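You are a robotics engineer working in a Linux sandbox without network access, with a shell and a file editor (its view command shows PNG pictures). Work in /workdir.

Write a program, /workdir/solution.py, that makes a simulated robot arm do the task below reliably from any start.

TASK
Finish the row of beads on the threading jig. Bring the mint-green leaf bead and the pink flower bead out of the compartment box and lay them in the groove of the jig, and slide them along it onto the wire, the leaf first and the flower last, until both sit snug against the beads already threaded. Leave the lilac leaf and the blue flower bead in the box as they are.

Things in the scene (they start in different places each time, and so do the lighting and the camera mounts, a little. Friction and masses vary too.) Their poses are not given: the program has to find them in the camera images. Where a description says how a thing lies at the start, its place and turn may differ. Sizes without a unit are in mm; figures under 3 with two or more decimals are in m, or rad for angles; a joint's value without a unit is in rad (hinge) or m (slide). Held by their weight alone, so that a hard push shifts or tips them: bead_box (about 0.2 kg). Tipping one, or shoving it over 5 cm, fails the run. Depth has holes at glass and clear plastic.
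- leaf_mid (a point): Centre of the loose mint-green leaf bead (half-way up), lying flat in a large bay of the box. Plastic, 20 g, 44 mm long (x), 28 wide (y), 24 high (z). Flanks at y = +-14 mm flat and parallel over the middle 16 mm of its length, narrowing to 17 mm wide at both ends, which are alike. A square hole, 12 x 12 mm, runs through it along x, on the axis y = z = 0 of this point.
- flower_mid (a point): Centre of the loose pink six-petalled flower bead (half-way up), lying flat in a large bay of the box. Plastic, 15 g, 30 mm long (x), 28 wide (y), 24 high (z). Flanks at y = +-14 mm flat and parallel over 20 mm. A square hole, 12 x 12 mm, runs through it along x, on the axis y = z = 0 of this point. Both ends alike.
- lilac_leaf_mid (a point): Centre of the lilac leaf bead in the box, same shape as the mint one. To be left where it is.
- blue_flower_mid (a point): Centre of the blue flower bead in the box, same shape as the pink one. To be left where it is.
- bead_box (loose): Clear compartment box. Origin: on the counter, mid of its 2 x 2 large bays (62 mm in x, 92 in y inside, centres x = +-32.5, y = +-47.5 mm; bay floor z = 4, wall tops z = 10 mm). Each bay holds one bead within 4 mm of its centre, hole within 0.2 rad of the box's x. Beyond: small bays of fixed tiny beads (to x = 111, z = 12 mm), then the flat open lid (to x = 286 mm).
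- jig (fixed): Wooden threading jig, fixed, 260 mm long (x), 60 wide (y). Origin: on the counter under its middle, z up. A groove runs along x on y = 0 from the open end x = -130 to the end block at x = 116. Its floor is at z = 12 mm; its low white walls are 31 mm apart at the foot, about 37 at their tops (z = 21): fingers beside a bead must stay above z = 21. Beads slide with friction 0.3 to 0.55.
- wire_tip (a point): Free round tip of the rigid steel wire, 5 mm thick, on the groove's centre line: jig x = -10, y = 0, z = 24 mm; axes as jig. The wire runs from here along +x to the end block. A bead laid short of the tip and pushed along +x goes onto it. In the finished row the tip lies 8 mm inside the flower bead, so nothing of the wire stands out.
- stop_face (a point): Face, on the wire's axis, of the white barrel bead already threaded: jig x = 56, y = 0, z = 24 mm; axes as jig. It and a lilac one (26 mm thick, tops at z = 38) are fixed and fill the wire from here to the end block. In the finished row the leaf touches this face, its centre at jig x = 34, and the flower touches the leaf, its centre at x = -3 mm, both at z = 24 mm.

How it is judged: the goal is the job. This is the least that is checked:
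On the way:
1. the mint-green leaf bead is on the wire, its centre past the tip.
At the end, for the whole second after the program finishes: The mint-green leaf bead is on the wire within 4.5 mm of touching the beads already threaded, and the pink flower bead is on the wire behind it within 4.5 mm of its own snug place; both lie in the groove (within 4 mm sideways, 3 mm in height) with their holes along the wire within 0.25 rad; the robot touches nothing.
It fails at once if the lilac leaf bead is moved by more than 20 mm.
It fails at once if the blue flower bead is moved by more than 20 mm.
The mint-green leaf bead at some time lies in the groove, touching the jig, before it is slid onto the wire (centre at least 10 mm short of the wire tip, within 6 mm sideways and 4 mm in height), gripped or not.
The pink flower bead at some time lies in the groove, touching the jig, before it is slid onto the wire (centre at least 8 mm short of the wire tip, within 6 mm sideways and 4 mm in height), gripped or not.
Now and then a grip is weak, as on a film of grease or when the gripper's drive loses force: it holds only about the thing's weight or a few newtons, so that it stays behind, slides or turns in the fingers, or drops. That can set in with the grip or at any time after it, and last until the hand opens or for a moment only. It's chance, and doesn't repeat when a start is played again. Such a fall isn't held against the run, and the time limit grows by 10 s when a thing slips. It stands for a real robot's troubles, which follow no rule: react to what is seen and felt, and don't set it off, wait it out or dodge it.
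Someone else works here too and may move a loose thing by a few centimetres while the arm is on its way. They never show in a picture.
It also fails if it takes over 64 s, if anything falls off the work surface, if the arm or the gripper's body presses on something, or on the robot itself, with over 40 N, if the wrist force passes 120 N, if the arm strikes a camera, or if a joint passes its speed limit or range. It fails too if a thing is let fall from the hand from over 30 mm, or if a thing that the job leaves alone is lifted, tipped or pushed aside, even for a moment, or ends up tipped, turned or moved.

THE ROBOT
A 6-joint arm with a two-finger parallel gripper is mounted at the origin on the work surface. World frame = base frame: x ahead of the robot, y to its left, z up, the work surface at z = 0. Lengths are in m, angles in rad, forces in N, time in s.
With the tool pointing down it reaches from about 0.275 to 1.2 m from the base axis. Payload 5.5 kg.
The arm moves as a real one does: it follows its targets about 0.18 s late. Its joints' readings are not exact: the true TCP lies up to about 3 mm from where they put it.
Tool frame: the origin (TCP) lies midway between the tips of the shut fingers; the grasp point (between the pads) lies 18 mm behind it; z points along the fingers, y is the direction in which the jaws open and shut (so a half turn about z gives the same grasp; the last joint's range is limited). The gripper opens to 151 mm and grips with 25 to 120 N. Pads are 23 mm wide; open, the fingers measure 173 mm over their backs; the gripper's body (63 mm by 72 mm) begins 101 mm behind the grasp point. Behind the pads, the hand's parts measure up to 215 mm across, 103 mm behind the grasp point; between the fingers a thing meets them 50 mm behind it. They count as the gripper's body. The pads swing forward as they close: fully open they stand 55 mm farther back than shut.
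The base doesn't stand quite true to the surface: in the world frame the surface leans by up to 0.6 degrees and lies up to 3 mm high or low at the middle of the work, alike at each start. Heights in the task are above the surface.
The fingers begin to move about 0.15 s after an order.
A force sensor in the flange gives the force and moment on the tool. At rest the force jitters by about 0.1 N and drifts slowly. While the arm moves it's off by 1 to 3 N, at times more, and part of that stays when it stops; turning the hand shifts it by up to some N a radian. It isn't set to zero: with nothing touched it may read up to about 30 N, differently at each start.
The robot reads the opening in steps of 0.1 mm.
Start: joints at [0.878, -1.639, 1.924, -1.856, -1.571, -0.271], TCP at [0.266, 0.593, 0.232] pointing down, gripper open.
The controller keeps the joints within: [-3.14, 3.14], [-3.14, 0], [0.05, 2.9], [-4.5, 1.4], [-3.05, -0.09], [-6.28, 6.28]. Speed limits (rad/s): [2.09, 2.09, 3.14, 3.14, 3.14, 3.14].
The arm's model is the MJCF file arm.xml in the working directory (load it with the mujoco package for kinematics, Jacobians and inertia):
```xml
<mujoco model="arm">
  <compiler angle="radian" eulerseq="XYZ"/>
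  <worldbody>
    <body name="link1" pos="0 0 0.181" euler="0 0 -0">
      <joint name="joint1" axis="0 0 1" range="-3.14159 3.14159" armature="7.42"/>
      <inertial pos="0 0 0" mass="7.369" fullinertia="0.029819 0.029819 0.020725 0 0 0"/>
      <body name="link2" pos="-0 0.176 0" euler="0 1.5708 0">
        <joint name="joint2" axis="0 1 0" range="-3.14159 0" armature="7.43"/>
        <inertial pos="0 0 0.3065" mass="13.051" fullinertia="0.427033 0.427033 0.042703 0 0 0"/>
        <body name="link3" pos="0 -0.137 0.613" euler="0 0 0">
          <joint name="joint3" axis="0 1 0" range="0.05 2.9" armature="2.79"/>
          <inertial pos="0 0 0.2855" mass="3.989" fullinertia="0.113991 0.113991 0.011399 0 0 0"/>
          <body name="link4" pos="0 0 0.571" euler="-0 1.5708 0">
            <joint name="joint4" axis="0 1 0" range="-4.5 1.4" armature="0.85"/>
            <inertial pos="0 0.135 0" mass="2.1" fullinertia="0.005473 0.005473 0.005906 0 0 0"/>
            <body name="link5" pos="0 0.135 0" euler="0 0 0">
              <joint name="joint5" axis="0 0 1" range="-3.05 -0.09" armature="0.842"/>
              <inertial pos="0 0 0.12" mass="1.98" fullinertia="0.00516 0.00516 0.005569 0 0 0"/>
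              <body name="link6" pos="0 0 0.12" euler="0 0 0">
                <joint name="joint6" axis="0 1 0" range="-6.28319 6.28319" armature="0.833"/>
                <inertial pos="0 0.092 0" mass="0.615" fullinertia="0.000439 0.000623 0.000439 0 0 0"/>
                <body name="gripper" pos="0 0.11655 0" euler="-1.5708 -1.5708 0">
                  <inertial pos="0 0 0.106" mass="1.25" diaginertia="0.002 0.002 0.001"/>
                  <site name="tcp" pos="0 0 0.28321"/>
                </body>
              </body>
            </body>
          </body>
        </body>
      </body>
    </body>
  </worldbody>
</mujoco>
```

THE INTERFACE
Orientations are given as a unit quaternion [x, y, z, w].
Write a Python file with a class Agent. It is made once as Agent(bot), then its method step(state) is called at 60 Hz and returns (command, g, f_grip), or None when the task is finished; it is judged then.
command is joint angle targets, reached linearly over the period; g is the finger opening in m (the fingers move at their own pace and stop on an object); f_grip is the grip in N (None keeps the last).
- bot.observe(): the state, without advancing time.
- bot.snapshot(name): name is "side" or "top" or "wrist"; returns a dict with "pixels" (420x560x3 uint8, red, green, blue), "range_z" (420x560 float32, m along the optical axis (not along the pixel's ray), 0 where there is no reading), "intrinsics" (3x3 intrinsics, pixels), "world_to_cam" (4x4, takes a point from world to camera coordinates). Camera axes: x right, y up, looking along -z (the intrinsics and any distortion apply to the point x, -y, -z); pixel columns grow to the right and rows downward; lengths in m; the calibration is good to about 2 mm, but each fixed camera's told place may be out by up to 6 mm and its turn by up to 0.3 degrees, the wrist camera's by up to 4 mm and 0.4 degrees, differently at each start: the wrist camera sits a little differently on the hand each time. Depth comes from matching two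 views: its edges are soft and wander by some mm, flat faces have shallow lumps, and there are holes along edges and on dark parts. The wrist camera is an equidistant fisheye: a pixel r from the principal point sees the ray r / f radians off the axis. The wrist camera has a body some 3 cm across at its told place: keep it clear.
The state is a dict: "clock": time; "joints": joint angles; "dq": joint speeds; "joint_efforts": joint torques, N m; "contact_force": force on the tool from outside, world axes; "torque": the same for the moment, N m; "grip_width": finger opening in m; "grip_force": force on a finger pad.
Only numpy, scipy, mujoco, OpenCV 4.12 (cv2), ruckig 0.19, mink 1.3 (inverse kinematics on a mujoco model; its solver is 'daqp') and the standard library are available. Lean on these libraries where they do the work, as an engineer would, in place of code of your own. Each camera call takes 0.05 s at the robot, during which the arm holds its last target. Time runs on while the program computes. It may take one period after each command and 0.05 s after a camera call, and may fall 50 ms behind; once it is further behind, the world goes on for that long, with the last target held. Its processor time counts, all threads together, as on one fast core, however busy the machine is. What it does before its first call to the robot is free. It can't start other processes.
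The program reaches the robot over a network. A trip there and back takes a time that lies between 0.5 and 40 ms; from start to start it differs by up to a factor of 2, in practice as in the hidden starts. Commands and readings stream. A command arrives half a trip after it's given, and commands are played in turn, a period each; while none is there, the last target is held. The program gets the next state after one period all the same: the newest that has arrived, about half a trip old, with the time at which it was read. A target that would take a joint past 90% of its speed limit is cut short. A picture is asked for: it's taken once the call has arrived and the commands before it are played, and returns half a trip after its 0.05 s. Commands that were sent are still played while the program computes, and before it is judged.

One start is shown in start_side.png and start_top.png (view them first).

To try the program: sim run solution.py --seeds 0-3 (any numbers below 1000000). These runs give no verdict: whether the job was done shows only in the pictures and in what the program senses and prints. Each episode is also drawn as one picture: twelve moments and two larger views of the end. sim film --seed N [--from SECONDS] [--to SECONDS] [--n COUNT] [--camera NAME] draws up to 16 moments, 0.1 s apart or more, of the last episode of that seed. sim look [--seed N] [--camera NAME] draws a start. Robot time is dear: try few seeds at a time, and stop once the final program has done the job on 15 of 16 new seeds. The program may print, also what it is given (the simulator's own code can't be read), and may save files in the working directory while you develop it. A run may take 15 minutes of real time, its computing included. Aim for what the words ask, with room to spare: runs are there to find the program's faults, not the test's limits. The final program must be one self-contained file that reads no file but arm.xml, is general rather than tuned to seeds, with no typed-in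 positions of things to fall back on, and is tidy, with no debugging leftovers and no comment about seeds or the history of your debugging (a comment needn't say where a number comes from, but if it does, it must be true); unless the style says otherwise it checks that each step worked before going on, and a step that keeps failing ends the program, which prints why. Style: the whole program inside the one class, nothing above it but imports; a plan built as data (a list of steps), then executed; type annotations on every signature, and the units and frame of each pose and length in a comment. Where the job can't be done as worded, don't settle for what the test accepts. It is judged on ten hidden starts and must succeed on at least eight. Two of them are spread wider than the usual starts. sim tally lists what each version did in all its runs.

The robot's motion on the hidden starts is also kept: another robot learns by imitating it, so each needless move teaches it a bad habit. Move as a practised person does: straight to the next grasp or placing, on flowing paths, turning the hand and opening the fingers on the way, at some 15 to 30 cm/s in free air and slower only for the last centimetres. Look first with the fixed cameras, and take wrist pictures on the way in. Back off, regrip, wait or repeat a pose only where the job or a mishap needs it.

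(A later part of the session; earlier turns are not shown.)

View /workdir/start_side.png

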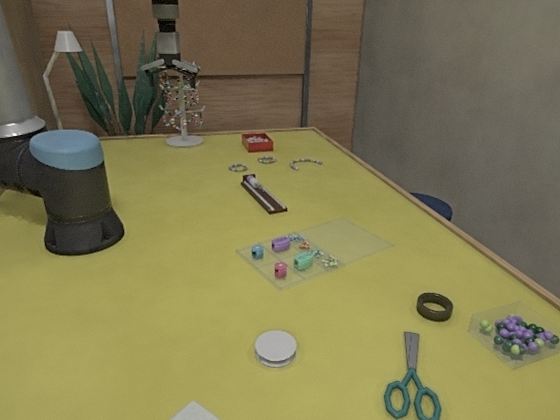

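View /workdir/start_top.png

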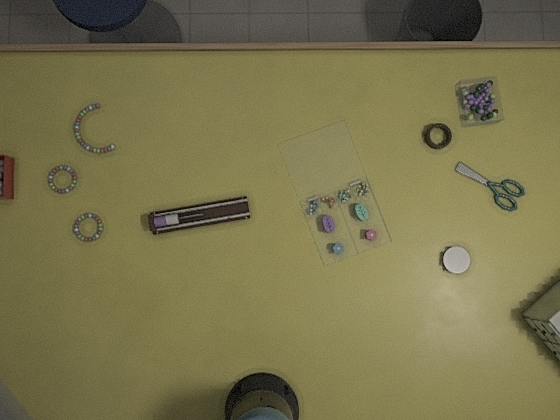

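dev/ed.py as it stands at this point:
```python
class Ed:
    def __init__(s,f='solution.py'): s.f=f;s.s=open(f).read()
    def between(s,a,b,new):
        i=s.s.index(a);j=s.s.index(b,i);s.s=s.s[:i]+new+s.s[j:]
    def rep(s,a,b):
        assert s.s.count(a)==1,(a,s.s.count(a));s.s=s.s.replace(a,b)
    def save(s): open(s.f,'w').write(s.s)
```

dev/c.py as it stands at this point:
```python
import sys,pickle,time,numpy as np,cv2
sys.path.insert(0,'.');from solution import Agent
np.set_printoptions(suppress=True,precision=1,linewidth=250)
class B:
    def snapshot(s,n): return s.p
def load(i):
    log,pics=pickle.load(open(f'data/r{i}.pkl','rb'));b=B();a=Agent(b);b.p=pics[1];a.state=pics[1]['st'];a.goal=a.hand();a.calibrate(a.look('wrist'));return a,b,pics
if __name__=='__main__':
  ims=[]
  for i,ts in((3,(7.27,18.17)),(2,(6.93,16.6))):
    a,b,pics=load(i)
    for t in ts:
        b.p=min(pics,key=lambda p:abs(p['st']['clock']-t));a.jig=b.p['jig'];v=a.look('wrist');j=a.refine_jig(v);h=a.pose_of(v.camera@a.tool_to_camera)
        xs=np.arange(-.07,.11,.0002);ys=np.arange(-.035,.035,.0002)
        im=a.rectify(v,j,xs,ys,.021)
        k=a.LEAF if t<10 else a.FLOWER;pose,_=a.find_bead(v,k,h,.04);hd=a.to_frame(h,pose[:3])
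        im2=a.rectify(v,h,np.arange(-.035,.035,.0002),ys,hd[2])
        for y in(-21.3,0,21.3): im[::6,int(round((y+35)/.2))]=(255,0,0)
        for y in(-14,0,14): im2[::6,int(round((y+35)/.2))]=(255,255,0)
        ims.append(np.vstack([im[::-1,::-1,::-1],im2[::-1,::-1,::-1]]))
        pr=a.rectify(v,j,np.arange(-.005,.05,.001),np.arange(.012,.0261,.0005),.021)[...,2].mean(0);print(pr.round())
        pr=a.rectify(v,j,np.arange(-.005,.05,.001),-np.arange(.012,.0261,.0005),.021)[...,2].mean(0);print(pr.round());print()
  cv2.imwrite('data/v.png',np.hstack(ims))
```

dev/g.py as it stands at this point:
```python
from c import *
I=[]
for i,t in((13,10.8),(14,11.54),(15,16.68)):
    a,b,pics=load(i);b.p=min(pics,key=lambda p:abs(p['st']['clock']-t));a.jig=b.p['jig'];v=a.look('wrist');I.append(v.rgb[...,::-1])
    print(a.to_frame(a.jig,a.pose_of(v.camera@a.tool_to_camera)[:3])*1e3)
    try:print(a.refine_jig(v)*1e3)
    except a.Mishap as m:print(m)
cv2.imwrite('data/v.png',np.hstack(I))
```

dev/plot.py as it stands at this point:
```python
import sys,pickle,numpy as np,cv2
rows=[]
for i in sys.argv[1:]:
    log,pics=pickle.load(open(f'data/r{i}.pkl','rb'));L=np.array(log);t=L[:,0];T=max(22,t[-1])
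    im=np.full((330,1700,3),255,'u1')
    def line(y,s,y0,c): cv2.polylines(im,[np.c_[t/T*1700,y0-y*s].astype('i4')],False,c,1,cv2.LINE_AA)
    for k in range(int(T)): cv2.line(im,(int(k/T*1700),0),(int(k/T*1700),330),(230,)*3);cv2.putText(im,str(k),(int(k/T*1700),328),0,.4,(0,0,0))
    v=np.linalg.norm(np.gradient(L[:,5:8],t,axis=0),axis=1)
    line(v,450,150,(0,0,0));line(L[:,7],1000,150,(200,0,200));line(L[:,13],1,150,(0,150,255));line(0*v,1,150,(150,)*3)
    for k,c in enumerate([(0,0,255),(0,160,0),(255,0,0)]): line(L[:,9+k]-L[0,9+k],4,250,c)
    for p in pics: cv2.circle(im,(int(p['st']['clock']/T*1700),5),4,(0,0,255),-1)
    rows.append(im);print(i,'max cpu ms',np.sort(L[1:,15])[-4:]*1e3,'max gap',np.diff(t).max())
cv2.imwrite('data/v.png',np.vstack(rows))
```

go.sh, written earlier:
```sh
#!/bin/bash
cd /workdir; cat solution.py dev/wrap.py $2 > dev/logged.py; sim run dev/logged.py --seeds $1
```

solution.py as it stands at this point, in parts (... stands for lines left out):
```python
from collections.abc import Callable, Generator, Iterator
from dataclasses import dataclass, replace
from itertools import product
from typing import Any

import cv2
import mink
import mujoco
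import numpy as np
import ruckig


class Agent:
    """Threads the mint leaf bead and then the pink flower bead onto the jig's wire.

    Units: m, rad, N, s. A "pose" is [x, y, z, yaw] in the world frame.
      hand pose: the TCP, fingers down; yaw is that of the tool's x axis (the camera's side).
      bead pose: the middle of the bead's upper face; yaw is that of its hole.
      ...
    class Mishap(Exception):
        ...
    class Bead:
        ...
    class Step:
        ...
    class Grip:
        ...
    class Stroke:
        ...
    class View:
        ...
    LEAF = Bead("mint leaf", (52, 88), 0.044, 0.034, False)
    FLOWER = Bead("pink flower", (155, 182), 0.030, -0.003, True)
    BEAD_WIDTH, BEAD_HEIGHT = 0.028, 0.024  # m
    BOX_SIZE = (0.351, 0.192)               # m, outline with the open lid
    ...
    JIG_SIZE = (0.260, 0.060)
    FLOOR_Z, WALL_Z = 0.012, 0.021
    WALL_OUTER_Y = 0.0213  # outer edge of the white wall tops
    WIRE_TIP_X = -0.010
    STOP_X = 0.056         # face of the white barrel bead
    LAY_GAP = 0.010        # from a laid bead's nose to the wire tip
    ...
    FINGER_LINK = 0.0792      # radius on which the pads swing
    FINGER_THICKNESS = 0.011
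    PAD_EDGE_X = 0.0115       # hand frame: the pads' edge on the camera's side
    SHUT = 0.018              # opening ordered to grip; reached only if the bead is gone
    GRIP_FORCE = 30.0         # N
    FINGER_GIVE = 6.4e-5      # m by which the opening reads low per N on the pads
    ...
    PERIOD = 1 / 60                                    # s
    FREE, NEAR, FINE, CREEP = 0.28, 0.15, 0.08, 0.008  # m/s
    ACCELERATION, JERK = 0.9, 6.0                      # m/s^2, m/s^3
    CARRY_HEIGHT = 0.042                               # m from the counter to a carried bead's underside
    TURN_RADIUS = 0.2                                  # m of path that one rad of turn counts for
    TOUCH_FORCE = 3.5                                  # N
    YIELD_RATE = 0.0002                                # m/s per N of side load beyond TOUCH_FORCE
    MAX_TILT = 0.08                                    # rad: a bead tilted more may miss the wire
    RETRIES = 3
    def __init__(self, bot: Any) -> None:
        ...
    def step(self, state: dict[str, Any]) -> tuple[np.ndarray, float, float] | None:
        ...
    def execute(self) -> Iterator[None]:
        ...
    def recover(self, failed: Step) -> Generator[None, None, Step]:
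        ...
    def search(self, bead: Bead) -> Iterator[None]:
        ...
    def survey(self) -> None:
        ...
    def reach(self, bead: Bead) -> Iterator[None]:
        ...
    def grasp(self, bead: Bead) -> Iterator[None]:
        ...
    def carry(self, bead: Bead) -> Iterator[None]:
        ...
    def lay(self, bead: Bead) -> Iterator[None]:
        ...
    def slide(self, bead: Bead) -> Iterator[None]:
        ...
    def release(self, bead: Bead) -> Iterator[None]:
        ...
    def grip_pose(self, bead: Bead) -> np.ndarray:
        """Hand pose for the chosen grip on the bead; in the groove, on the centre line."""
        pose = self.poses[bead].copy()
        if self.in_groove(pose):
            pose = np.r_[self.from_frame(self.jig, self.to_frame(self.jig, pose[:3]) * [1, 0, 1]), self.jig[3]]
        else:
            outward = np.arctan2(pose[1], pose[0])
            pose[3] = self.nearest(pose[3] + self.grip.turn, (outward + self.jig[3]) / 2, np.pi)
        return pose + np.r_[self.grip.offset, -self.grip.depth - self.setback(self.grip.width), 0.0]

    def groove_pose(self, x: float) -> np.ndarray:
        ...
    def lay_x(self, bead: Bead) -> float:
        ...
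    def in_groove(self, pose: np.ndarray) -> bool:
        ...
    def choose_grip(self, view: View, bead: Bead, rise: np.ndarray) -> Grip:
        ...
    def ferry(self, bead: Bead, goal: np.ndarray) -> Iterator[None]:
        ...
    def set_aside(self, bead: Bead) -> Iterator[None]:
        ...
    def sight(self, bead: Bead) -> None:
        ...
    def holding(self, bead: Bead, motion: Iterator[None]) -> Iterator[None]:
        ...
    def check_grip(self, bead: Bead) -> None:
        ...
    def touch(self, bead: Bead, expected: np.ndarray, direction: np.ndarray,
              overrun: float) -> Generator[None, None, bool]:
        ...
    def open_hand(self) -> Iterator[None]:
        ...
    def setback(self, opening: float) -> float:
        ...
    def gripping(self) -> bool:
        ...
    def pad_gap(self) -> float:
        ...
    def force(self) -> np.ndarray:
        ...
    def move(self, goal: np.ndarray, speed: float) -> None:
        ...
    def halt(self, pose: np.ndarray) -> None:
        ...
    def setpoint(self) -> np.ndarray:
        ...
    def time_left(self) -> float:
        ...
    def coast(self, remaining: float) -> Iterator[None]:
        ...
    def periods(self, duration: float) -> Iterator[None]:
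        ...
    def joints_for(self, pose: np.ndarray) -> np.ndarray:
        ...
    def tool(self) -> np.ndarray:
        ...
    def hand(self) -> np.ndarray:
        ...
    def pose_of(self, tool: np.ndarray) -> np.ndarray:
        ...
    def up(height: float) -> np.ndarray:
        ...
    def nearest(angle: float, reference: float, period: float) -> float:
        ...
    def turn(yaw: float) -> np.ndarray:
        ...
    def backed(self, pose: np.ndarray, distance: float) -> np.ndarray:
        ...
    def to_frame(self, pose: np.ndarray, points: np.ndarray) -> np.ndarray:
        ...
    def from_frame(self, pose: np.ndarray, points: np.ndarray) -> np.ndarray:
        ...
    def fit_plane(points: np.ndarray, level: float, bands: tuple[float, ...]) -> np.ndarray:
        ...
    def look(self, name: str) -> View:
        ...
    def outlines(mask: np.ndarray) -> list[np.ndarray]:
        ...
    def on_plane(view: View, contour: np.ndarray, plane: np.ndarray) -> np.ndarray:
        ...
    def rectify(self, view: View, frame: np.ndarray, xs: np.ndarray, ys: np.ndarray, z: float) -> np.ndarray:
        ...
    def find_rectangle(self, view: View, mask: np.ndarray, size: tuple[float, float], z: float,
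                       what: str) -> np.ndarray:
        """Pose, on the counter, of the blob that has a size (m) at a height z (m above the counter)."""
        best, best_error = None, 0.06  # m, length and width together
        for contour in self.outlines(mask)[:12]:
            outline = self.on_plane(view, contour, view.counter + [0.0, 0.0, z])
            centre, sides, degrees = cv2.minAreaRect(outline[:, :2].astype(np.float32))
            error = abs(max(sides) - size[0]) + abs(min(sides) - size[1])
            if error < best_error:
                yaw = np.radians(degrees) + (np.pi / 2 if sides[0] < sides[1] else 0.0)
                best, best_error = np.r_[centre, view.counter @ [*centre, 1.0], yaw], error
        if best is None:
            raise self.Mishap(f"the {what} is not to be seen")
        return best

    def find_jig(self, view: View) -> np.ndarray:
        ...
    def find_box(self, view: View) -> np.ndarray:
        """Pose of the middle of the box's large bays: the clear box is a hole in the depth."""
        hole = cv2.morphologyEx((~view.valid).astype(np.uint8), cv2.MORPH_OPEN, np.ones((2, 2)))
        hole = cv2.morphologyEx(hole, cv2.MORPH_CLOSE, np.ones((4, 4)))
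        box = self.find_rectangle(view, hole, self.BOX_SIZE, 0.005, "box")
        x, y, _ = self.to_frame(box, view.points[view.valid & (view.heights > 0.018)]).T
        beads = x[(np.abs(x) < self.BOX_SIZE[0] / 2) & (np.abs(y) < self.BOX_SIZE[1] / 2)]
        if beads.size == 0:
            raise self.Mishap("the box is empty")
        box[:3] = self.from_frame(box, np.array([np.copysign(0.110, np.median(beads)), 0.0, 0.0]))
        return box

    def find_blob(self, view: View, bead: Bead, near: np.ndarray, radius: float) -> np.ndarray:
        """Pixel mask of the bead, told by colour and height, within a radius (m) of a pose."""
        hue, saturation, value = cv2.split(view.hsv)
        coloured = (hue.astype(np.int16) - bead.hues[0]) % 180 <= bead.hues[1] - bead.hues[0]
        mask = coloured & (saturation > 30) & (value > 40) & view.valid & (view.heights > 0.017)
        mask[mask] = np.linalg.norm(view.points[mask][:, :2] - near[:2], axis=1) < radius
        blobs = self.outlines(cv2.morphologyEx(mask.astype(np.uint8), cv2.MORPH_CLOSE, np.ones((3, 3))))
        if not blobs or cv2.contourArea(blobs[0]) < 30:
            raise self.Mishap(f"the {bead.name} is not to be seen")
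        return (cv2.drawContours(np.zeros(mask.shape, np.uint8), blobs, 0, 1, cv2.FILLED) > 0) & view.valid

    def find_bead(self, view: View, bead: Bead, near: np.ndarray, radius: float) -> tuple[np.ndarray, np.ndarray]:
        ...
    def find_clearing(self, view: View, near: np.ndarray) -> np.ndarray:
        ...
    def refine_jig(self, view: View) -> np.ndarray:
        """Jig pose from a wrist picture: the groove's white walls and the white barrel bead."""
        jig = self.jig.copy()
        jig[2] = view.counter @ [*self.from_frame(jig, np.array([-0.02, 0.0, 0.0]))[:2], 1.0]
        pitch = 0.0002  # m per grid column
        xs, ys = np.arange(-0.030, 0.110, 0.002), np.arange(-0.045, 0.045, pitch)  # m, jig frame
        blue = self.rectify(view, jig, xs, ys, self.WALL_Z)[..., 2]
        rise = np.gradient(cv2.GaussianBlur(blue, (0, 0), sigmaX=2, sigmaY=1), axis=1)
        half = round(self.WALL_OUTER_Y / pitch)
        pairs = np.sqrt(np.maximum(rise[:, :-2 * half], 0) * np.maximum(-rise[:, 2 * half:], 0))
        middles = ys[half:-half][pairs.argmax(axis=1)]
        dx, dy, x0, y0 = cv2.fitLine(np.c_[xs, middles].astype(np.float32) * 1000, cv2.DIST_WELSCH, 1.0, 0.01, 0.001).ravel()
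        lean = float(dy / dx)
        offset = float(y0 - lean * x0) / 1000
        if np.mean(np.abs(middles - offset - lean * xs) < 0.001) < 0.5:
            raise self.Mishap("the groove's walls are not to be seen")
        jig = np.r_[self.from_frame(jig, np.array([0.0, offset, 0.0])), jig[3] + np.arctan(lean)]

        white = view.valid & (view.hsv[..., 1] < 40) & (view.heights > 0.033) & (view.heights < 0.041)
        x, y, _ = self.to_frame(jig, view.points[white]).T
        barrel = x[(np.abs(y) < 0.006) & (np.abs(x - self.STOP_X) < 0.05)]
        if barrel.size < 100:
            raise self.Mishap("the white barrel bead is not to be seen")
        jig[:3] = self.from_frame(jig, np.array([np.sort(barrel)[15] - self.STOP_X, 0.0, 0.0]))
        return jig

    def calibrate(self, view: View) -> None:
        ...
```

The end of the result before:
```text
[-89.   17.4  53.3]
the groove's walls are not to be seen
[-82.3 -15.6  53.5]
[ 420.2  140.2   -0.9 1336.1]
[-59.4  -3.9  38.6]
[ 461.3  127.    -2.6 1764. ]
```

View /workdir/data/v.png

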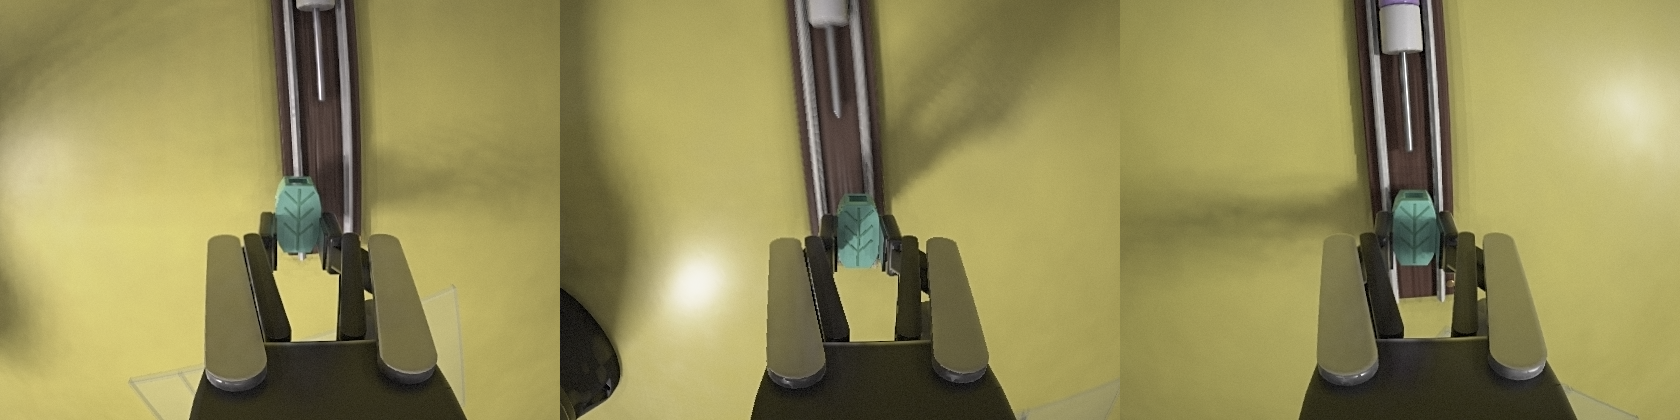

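```bash
cd /workdir; cat > dev/x.py <<'E'
from ed import Ed
e=Ed()
e.rep("import ruckig\n","import ruckig\nfrom scipy.stats import siegelslopes\n")
e.between("        middles = ys[half:-half]","        jig = np.r_[self.from_frame(jig, np.array([0.0, offset","""        middles, strengths = ys[half:-half][pairs.argmax(axis=1)], pairs.max(axis=1)
        clear = strengths >= 0.3 * np.percentile(strengths, 80)
        lean, offset = siegelslopes(middles[clear], xs[clear])
        agree = clear & (np.abs(middles - offset - lean * xs) < 0.0007)
        if agree.sum() < 25 or abs(lean) > 0.1:
            raise self.Mishap("the groove's walls are not to be seen")
        lean, offset = np.polyfit(xs[agree], middles[agree], 1)
""")
e.rep("        half = round(","        # Each row votes for the middle between a dark-to-white and a white-to-dark edge.\n        half = round(")
e.save()
E
python dev/x.py; cat > dev/g.py <<'E'
from c import *
import glob
for i in range(2,len(glob.glob('data/r*.pkl'))):
    a,b,pics=load(i);out=[]
    for p in pics[2:]:
        if not(.022<p['st']['grip_width']<.029) or p['st']['clock']>12.2:continue
        b.p=p;a.jig=pics[2]['jig'];v=a.look('wrist')
        try:out.append(a.refine_jig(v))
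        except a.Mishap as m:print(i,p['st']['clock'],m)
    if out:print(i,'shift',a.camera_shift*1e3,'rough',np.r_[a.to_frame(out[-1],a.jig[:3]),a.jig[3]-out[-1][3]]*1e3,[np.r_[a.to_frame(out[-1],o[:3]),o[3]-out[-1][3]]*1e3 for o in out[:-1]])
E
python dev/g.py
cat > dev/prior.py <<'E'

Logged = Agent
class Agent(Logged):
    def survey(s):
        Logged.survey(s); rng=np.random.default_rng(int(abs(s.jig[0])*1e6))
        for b in s.poses:
            a=rng.uniform(0,6.28); s.poses[b][:2]+=.04*np.array([np.cos(a),np.sin(a)]); s.P('INJECT offset',round(a,2))
        if s.jig[0]>.5: s.poses[s.FLOWER][3]+=np.pi/3; s.P('INJECT petal')
E
dev/go.sh 12-13 dev/prior.py; dev/go.sh 7,14 dev/drop.py
```

```text
2 shift [ 4.   2.1 -0.5] rough [15.6  4.3 -7.2  2.5] [array([-0.7, -0.3, -0.2, -3.1])]
3 shift [ 0.3  3.  -1. ] rough [ 4.1 -6.7  2.4 -7.2] [array([ 0.3, -0. , -0.2,  0. ])]
4 shift [ 1.2 -1.1  2.4] rough [1.9 5.1 0.7 0. ] [array([-0.4, -0.5,  0. , -2.5])]
5 shift [ 1.5  0.7 -2.2] rough [1.5 2.5 2.6 0.9] [array([-0.5, -0.2, -0.2, -1.9])]
6 shift [ 0.1 -2.7  0. ] rough [4.1 1.9 1.8 3.8] [array([ 0. , -0.9, -0.1, -2. ])]
7 shift [0.6 3.4 0.9] rough [ 2.7 -4.   2.6 -7.2] [array([-0.6, -0.2, -0.2,  0.3])]
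10 shift [ 2.4  1.6 -1.2] rough [2.5 1.4 1.8 1.4] []
11 shift [0.5 0.1 1.5] rough [ 4.7 -2.1  0.3  2.2] []
12 shift [3.9 2.  2.1] rough [  2.    1.4   1.7 -11.4] [array([ 0.6, -0.2, -0.1, -0.1])]
13 10.8 the white barrel bead is not to be seen
13 shift [ 0.1  1.3 -3. ] rough [ 0.4  5.9  2.2 14.9] [array([-0. ,  0.1,  0. , -0.1])]
14 shift [-0.3  3.1  1.9] rough [ 0.3  8.8  0.6 -7.8] [array([-1. ,  1.2, -0.2,  1.5])]
seed 12: ran (29.14 s)
  peaks (forces smoothed over 0.04 s; joint_speed as a share of its limit): {'wrist_N': 12.43, 'joint_speed': 0.45}
  printed:
      0.00 survey jig [ 601.7  178.8   -0.  1353.3] shift [ 1.9 -0.3 -3.2]
      0.00 INJECT offset 4.66
      0.00 INJECT offset 0.54
      0.00 INJECT petal
      3.55 bead mint leaf [ 603.9 -161.7   26.1   -5.1] [-2.7 -3.1]
      4.35 bead mint leaf [ 604.9 -161.4   26.3    1.7] [-3.7  4.7]
      6.99 bead mint leaf [ 594.5  104.4   65.2 1245.8] [4.6 2.8]
      6.99 jig [ 602.4  170.6   -3.2 1332.8]
      6.99 held [ 0.6  0.  11.6] 0.004
      7.35 bead mint leaf [ 592.9  134.9   61.6 1381.1] [6.8 4.4]
      7.35 jig [ 602.   170.6   -3.1 1333.2]
      7.35 held [ 0.7  0.  11.5] 0.006
      8.26 touch True past expected -0.57 w 28.1 31.2
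      10.01 touch True past expected 0.7 w 28.1 30.9
      10.41 bead mint leaf [ 610.2  203.7   32.7 1370.3] [-5.8  8.5]
    10.4 s: mint leaf threaded, seen 0.1 mm from its place
      11.77 bead pink flower [ 601.   -65.8   26.2 1028.7] [-10.9  -1.7]
      12.52 bead pink flower [ 601.2  -65.8   26.  1005.7] [-19.7  -8.4]
    13.6 s: grasp (pink flower): the fingers closed to 31.1 mm, not on the flanks
      15.82 bead pink flower [ 601.5  -65.8   26.  1956.8] [-18.    0.4]
      18.36 bead pink flower [ 601.   -66.1   25.9 1949.9] [-15.8 -18.4]
    19.4 s: grasp (pink flower): the fingers closed to 30.8 mm, not on the flanks
      21.65 bead pink flower [ 600.9  -66.2   25.9 3002.9] [-15.8 -14.8]
      22.16 bead pink flower [ 601.6  -66.2   25.8 2997.7] [-19.7  -0.5]
      24.55 bead pink flower [ 595.3  113.9   62.4 1178. ] [12.4 -9.7]
      24.55 held [ 1.   0.  11.8] -0.004
      24.87 bead pink flower [ 594.   135.5   60.5 1350.4] [  5.5 -10. ]
      24.87 held [ 0.9  0.  11.8] -0.008
      25.78 touch True past expected -0.58 w 28.1 31.1
      26.98 touch True past expected 0.65 w 28.1 30.9
      27.38 bead pink flower [ 601.5  167.9   32.9 1399.6] [-1.8 -7.4]
    27.4 s: pink flower threaded, seen 0.3 mm from its place
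    Done: both beads are snug on the wire.
    saved r 17
seed 13: ran (21.35 s)
  peaks (forces smoothed over 0.04 s; joint_speed as a share of its limit): {'wrist_N': 12.2, 'joint_speed': 0.34}
  printed:
      0.00 survey jig [ 420.7  177.7    0.  1281.2] shift [-0.9  0.9 -1.9]
      0.00 INJECT offset 3.98
      0.00 INJECT offset 1.95
      3.77 bead mint leaf [ 542.6 -264.6   27.   112.7] [ 0.4 -7.5]
      4.60 bead mint leaf [ 543.1 -264.    27.   109.6] [-3.5 -1.8]
      7.68 bead mint leaf [ 421.4  104.4   65.4 1210.1] [2.  2.5]
      7.68 jig [ 418.9  169.5   -1.7 1267.4]
      7.68 held [ 0.9  0.  11.7] 0.003
      8.03 bead mint leaf [ 409.4  134.3   62.5 1294.3] [5.7 0.6]
      8.03 jig [ 418.7  170.2   -1.5 1268.3]
      8.03 held [ 0.7  0.  11.7] 0.002
      8.95 touch True past expected -0.61 w 28.1 31.5
      10.63 touch True past expected 0.23 w 28.1 31.4
      11.03 bead mint leaf [ 429.4  202.7   34.1 1274.9] [0.4 4.9]
    11.0 s: mint leaf threaded, seen 0.2 mm from its place
      12.95 bead pink flower [ 484.5 -259.2   27.8 3097.6] [-9.5 -2.9]
      13.82 bead pink flower [ 485.1 -259.    27.5 3111. ] [-17.7   5.3]
      16.83 bead pink flower [ 416.1  103.    63.8 1172.4] [ 0.6 -0.5]
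      16.83 held [ 0.4  0.  11.7] -0.0
      17.14 bead pink flower [ 409.2  134.2   61.9 1290.3] [ 5.8 -1.7]
      17.14 held [ 0.4  0.  11.6] 0.0
      18.07 touch True past expected -0.58 w 28.1 31.2
      19.20 touch True past expected 0.18 w 28.1 31.1
      19.60 bead pink flower [ 418.1  167.    34.5 1278.1] [-9.5 -3.9]
    19.6 s: pink flower threaded, seen 0.3 mm from its place
    Done: both beads are snug on the wire.
    saved r 16
seed 12 drawn, picture: /workdir/pics/film_21_12.png
seed 13 drawn, picture: /workdir/pics/film_21_13.png
2 run
seed 7: ran (42.22 s)
  peaks (forces smoothed over 0.04 s; joint_speed as a share of its limit): {'wrist_N': 10.59, 'joint_speed': 0.44}
  printed:
      0.00 survey jig [ 458.   129.    -0.  1738.9] shift [ 2.4  0.8 -1.6]
      3.31 bead mint leaf [ 481.6 -178.8   26.5 -555.4] [-3.4 -9.5]
      3.83 bead mint leaf [ 482.2 -178.8   26.7 -562.6] [-0.4  3.8]
      6.53 INJECT drop mint leaf 0.87
      6.80 bead mint leaf [  471.8    67.1    38.4 -1505.3] [-451.1  -11.9]
    6.8 s: carry (mint leaf): the bead is below the fingers
      7.89 bead mint leaf [  474.7    68.5    36.9 -1472.1] [-311.3  -43.6]
      7.89 GRIP [28. 50. 11.  0. -0.  0.] [555.9  85.6  -3.2]
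      8.62 bead mint leaf [  474.5    68.8    37.3 -1424.1] [-308.4  -42.4]
      12.88 touch True past expected 3.7 w 29.2 29.8
    12.9 s: grasp (mint leaf): the bead lay awkwardly, and is now in the open for a grip on its flanks
      14.00 bead mint leaf [  553.     85.2    21.  -1440.7] [-3.5 -3.8]
      14.52 bead mint leaf [  553.2    85.6    21.  -1425.3] [-4.4 -2.5]
      16.21 bead mint leaf [  498.4    87.2    65.6 -1374.5] [-4.   5.1]
      16.21 jig [ 461.6  127.1   -2.6 1761.6]
      16.21 held [ 0.5  0.  12.1] 0.006
      16.55 bead mint leaf [  468.2    87.7    62.7 -1382. ] [7.9 5.6]
      16.55 jig [ 461.4  126.8   -2.5 1764.5]
      16.55 held [ 0.6  0.  12.1] 0.004
      17.64 touch True past expected 0.95 w 28.2 29.8
      19.36 touch True past expected 0.28 w 28.1 30.1
      19.76 bead mint leaf [  454.8   160.3    33.6 -1364.3] [-4.2  3.1]
    19.8 s: mint leaf threaded, seen 0.2 mm from its place
      21.77 bead pink flower [ 535.9 -206.7   26.  2660.3] [-7.7 -4.5]
      22.28 bead pink flower [ 536.5 -206.7   26.3 2691.2] [-5.  17.1]
      23.84 INJECT drop pink flower 0.19
    24.2 s: carry (pink flower): the bead slipped out of the fingers
      25.27 bead pink flower [ 522.9 -123.2   25.9  220.5] [-24.6  -8.7]
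      25.27 GRIP [  30.    52.    11.     1.1   -4.9 1570.8] [574.9  -6.9  -3.7]
      27.07 bead pink flower [ 523.8 -123.2   26.2  230.5] [ -6.3 -11.4]
      31.84 touch True past expected 6.12 w 29.8 30.6
    31.8 s: grasp (pink flower): the bead lay awkwardly, and is now in the open for a grip on its flanks
      34.04 bead pink flower [573.6  -1.9  21.1 240.9] [-17.2  19.1]
      34.55 bead pink flower [573.5  -1.6  21.2 217.1] [-9.1 13. ]
      37.00 bead pink flower [ 479.8   82.6   63.3 1600.3] [-9.9  4.9]
      37.00 held [ 0.5  0.  12.2] 0.005
      37.31 bead pink flower [ 469.1   92.2   61.3 1771.2] [-0.6 -1. ]
      37.31 held [ 0.7  0.  12.1] -0.001
      38.48 touch False past expected 2.0 w 28.1 5.2
      38.48 bead pink flower [ 468.2   92.3   34.  1754.6] [-2.4 12.7]
      38.48 held [ 0.6  0.  14.6] 0.013
      40.07 touch False past expected 4.0 w 28.1 5.1
      40.47 bead pink flower [ 461.8  124.2   33.8 1740.3] [-23.7   4.7]
    40.5 s: pink flower threaded, seen 0.4 mm from its place
    Done: both beads are snug on the wire.
    saved r 19
seed 14: ran (28.44 s)
  peaks (forces smoothed over 0.04 s; joint_speed as a share of its limit): {'wrist_N': 10.08, 'joint_speed': 0.4}
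  printed:
      0.00 survey jig [ 622.3  211.2   -0.  1709.4] shift [ 0.7  2.3 -0.5]
      3.63 bead mint leaf [ 416.9 -287.    30.  -490. ] [-2.4 -2.1]
      4.12 bead mint leaf [ 417.4 -287.3   29.7 -480.2] [-11.9  -4.5]
      6.43 INJECT drop mint leaf 0.57
    6.8 s: carry (mint leaf): the bead slipped out of the fingers
      7.97 bead mint leaf [564.6   1.2  23.9 712.3] [5.2 5.1]
      8.86 bead mint leaf [565.6   1.3  23.7 710.1] [-0.8 -7.2]
      11.15 bead mint leaf [ 617.2  139.2   65.4 1529.1] [ 1.5 -2.7]
      11.15 jig [ 629.9  201.9   -1.8 1695.5]
      11.15 held [ 0.6  0.  11.5] -0.003
      11.51 bead mint leaf [  629.    166.2    62.  -1444. ] [8.7 0.3]
      11.51 jig [ 629.7  202.3   -1.6 1695.1]
      11.51 held [ 0.5  0.  11.4] -0.001
      12.47 touch True past expected -0.11 w 28.0 30.8
      14.27 touch True past expected 0.99 w 28.0 30.3
      14.67 bead mint leaf [  625.7   236.7    33.9 -1446.1] [-9.3  5.6]
    14.7 s: mint leaf threaded, seen 0.6 mm from its place
      16.71 bead pink flower [ 509.6 -213.9   28.9 2823.4] [-20.2   4.7]
      17.22 bead pink flower [ 510.  -214.5   28.7 2835.5] [-14.2  -4.3]
      18.79 INJECT drop pink flower 0.22
    19.1 s: carry (pink flower): the bead slipped out of the fingers
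      20.31 bead pink flower [ 548.9 -106.4   24.4  335.9] [8.3 3. ]
      21.18 bead pink flower [ 549.4 -106.3   24.2  338.2] [-12.6 -14.7]
      23.79 bead pink flower [ 624.2  133.5   63.7 1561.5] [3.4 2.2]
      23.79 held [-0.3  0.  11.5] 0.002
      24.10 bead pink flower [ 633.2  164.7   61.7 1692.9] [12.2 -0.7]
      24.10 held [-0.1  0.  11.5] -0.002
      25.06 touch True past expected -0.24 w 28.0 30.8
      26.29 touch True past expected 0.83 w 27.9 30.2
      26.69 bead pink flower [ 630.1  199.6   34.1 1705.8] [-14.4   2.2]
    26.7 s: pink flower threaded, seen 0.3 mm from its place
    Done: both beads are snug on the wire.
    saved r 18
seed 7 drawn, picture: /workdir/pics/film_23_7.png
seed 14 drawn, picture: /workdir/pics/film_23_14.png
2 run
```

```bash
cd /workdir; cat > dev/x.py <<'E'
from ed import Ed
e=Ed()
e.rep('''            outward = np.arctan2(pose[1], pose[0])
            pose[3] = self.nearest(pose[3] + self.grip.turn, (outward + self.jig[3]) / 2, np.pi)
''','''            # Of the two like grasps, take the one that spares the wrist; a hand already there keeps its side.
            handy = (np.arctan2(pose[1], pose[0]) + self.jig[3]) / 2  # rad, world frame
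            if np.linalg.norm(pose[:2] - self.goal[:2]) < 0.1:
                handy = np.clip(self.goal[3], handy - 1.0, handy + 1.0)
            pose[3] = self.nearest(pose[3] + self.grip.turn, handy, np.pi)
''')
e.rep("None, 0.06  # m, length and width together","None, 0.35  # share of the length or the width")
e.rep("error = abs(max(sides) - size[0]) + abs(min(sides) - size[1])","error = max(abs(max(sides) / size[0] - 1), abs(min(sides) / size[1] - 1))")
e.between('        hole = cv2.morphologyEx((~view.valid)','    def find_blob(','''        hole = cv2.morphologyEx((~view.valid).astype(np.uint8), cv2.MORPH_OPEN, np.ones((2, 2)))
        hole = cv2.morphologyEx(hole, cv2.MORPH_CLOSE, np.ones((4, 4)))
        cv2.drawContours(hole, self.outlines(hole), -1, 1, cv2.FILLED)
        # Smaller clear things next to the box must not count as part of it.
        hole = cv2.morphologyEx(hole, cv2.MORPH_OPEN, cv2.getStructuringElement(cv2.MORPH_ELLIPSE, (51, 51)))
        box = self.find_rectangle(view, hole, self.BOX_SIZE, 0.005, "box")
        raised = view.points[view.valid & (view.heights > 0.02)]
        beads = raised[np.all(np.abs(self.to_frame(box, raised)[:, :2]) < np.array(self.BOX_SIZE) / 2, axis=1)]
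        if beads.size == 0:
            raise self.Mishap("the box is empty")
        box[:2] = beads[:, :2].mean(axis=0)
        return box

''')
e.save()
E
python dev/x.py; cat > dev/h.py <<'E'
from c import *
import glob
seen=set()
for i in range(2,len(glob.glob('data/r*.pkl'))):
    a,b,pics=load(i);key=round(pics[0]['world_to_cam'][0,3],5)
    if key in seen: continue
    seen.add(key)
    b.p=pics[0];t=time.process_time();v=a.look('top');o=cv2.minAreaRect;S=[]
    def m(x): r=o(x);S.append(np.sort(r[1])[::-1]*1e3);return r
    cv2.minAreaRect=m;j=a.find_jig(v);n=len(S);bx=a.find_box(v);cv2.minAreaRect=o;t=time.process_time()-t
    P=[np.median(v.points[a.find_blob(v,k,bx,.11)],0) for k in(a.LEAF,a.FLOWER)]
    dots=[]
    for p in pics[2:]:
        if not(.025<p['st']['grip_width']<.027):continue
        b.p=p;v=a.look('wrist');h=a.pose_of(v.camera@a.tool_to_camera)
        try:pose,_=a.find_bead(v,a.FLOWER,h,.03)
        except a.Mishap: continue
        hd=a.to_frame(h,pose[:3]);xs=np.arange(-.008,.008,.0002)
        hsv=cv2.cvtColor(a.rectify(v,h,xs+hd[0],xs,hd[2]).astype('u1'),cv2.COLOR_RGB2HSV);X,Y=np.meshgrid(xs,xs,indexing='ij');d=(hsv[...,0]>15)&(hsv[...,0]<40)&(np.hypot(X,Y)<.007);dots.append(Y[d].mean()*1e3)
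    print(i,'jig',np.array(S[:n][:3]).ravel(),'box',np.array(S[n:]).ravel(),'yaw %.2f'%bx[3],[a.to_frame(bx,p)[:2]*1e3 for p in P],'%.3f'%t,'dot',np.array(dots))
E
python dev/h.py; python dev/plot.py 16 17 18; sim tally
```

View /workdir/data/v.png

```text
2 jig [272.8  70.  127.4  55.8  84.2  73.6] box [355.3 194.8] yaw 0.09 [array([ 22.5, -44.6]), array([-44.6,  45.7])] 0.071 dot [0.2 0.3]
3 jig [269.5  71.2  94.4  81.2 163.4  58.1] box [352.8 194.7] yaw 3.07 [array([ 23.3, -45.6]), array([-35.1, -43.1])] 0.063 dot [0.4 0.3]
4 jig [268.8  68.5  96.1  83.6 175.4  65.3] box [353.4 193.5] yaw 2.62 [array([-29.9, -33.6]), array([-28.4,  63. ])] 0.066 dot [0.5 0.4]
5 jig [274.6  65.9  97.1  83.3  79.7  77.2] box [353.  195.8] yaw 0.09 [array([-28.8, -37.9]), array([-32.1,  62.3])] 0.067 dot [-0.1 -0.1]
6 jig [273.6  62.9 135.6  48.8  98.7  79.6] box [352.4 193.6] yaw 0.07 [array([34.5, 43.5]), array([-32.4,  45.5])] 0.071 dot [0.4 0.3]
7 jig [279.9  68.8  97.4  82.2 156.8  57.1] box [352.3 194.6] yaw 0.13 [array([ 20.7, -43.8]), array([-38.6,  50.2])] 0.069 dot [0.1 0.1]
8 jig [266.   68.2 163.3  63.9  96.6  78.8] box [351.4 193.5] yaw 0.18 [array([-34.6,  31.5]), array([-28.2, -63.2])] 0.065 dot []
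9 jig [271.7  68.7 128.4  64.3 100.6  81.3] box [354.5 194.2] yaw 2.67 [array([23.8, 47.8]), array([-37. ,  47.8])] 0.068 dot []
10 jig [274.   67.5  97.7  80.9  77.5  70.3] box [353.3 195. ] yaw 0.19 [array([28.1, 46.8]), array([-44.4, -43. ])] 0.066 dot [0.2]
11 jig [267.9  70.   96.5  79.6 156.5  58.9] box [352.  194.1] yaw 0.33 [array([32.3, 48. ]), array([ 30.3, -46.6])] 0.069 dot [-0.8 -0.8]
12 jig [272.3  66.6 132.9  57.4 170.5  64.9] box [351.6 194.4] yaw 3.04 [array([-31.3, -44.9]), array([ 32.1, -45.1])] 0.066 dot [0.4 0.4]
14 jig [272.5  66.7 130.4  56.5  96.1  79.3] box [352.3 195. ] yaw 2.96 [array([-31.2,  36.5]), array([ 33.4, -61.1])] 0.068 dot [0.2 0.2]
16 jig [274.7  64.6 127.4  63.6  99.1  82.7] box [348.6 192.7] yaw 3.13 [array([-20.6,  50. ]), array([38.7, 44.4])] 0.068 dot [-0. -0.]
17 jig [274.9  67.4 171.   60.   99.7  80.9] box [352.3 193.6] yaw 0.01 [array([-30.1, -32.6]), array([-33. ,  63.3])] 0.067 dot [0.  0.1]
18 jig [274.2  65.5 100.6  78.7 162.8  59.8] box [353.5 194.8] yaw 2.84 [array([33.9, 34.3]), array([-30.8, -63.5])] 0.067 dot [-0.1 -0.1]
16 max cpu ms [43.92482  49.656908 52.960643 54.651474] max gap 0.1333
17 max cpu ms [42.33577  50.720655 51.40449  57.411747] max gap 0.1333
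18 max cpu ms [47.124671 50.895034 53.910706 55.215148] max gap 0.1333
version 1, dev/probe.py: 2 runs, on seeds 0-1; peak wrist force 0 N, highest fall 0 mm, largest shift of a thing to be left alone 0 mm
version 2, dev/explore.py: 1 runs, on seeds 0; peak wrist force 31 N, highest fall 0 mm, largest shift of a thing to be left alone 0 mm
version 3, dev/logged.py: 2 runs, on seeds 0-1; peak wrist force 13 N, highest fall 0 mm, largest shift of a thing to be left alone 0 mm
version 4, dev/logged.py: 2 runs, on seeds 0-1; peak wrist force 10 N, highest fall 0 mm, largest shift of a thing to be left alone 0 mm
version 5, dev/logged.py: 4 runs, on seeds 2-5; peak wrist force 15 N, highest fall 0 mm, largest shift of a thing to be left alone 0 mm
version 6, dev/logged.py: 4 runs, on seeds 6-9; peak wrist force 14 N, highest fall 23 mm, largest shift of a thing to be left alone 2 mm
version 7, dev/logged.py: 4 runs, on seeds 6-7,10-11; peak wrist force 13 N, highest fall 27 mm, largest shift of a thing to be left alone 16 mm
version 8, dev/logged.py: 2 runs, on seeds 12-13; peak wrist force 12 N, highest fall 0 mm, largest shift of a thing to be left alone 0 mm
version 9, dev/logged.py: 2 runs, on seeds 7,14; peak wrist force 11 N, highest fall 26 mm, largest shift of a thing to be left alone 9 mm
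The program as it stands hasn't run.
```

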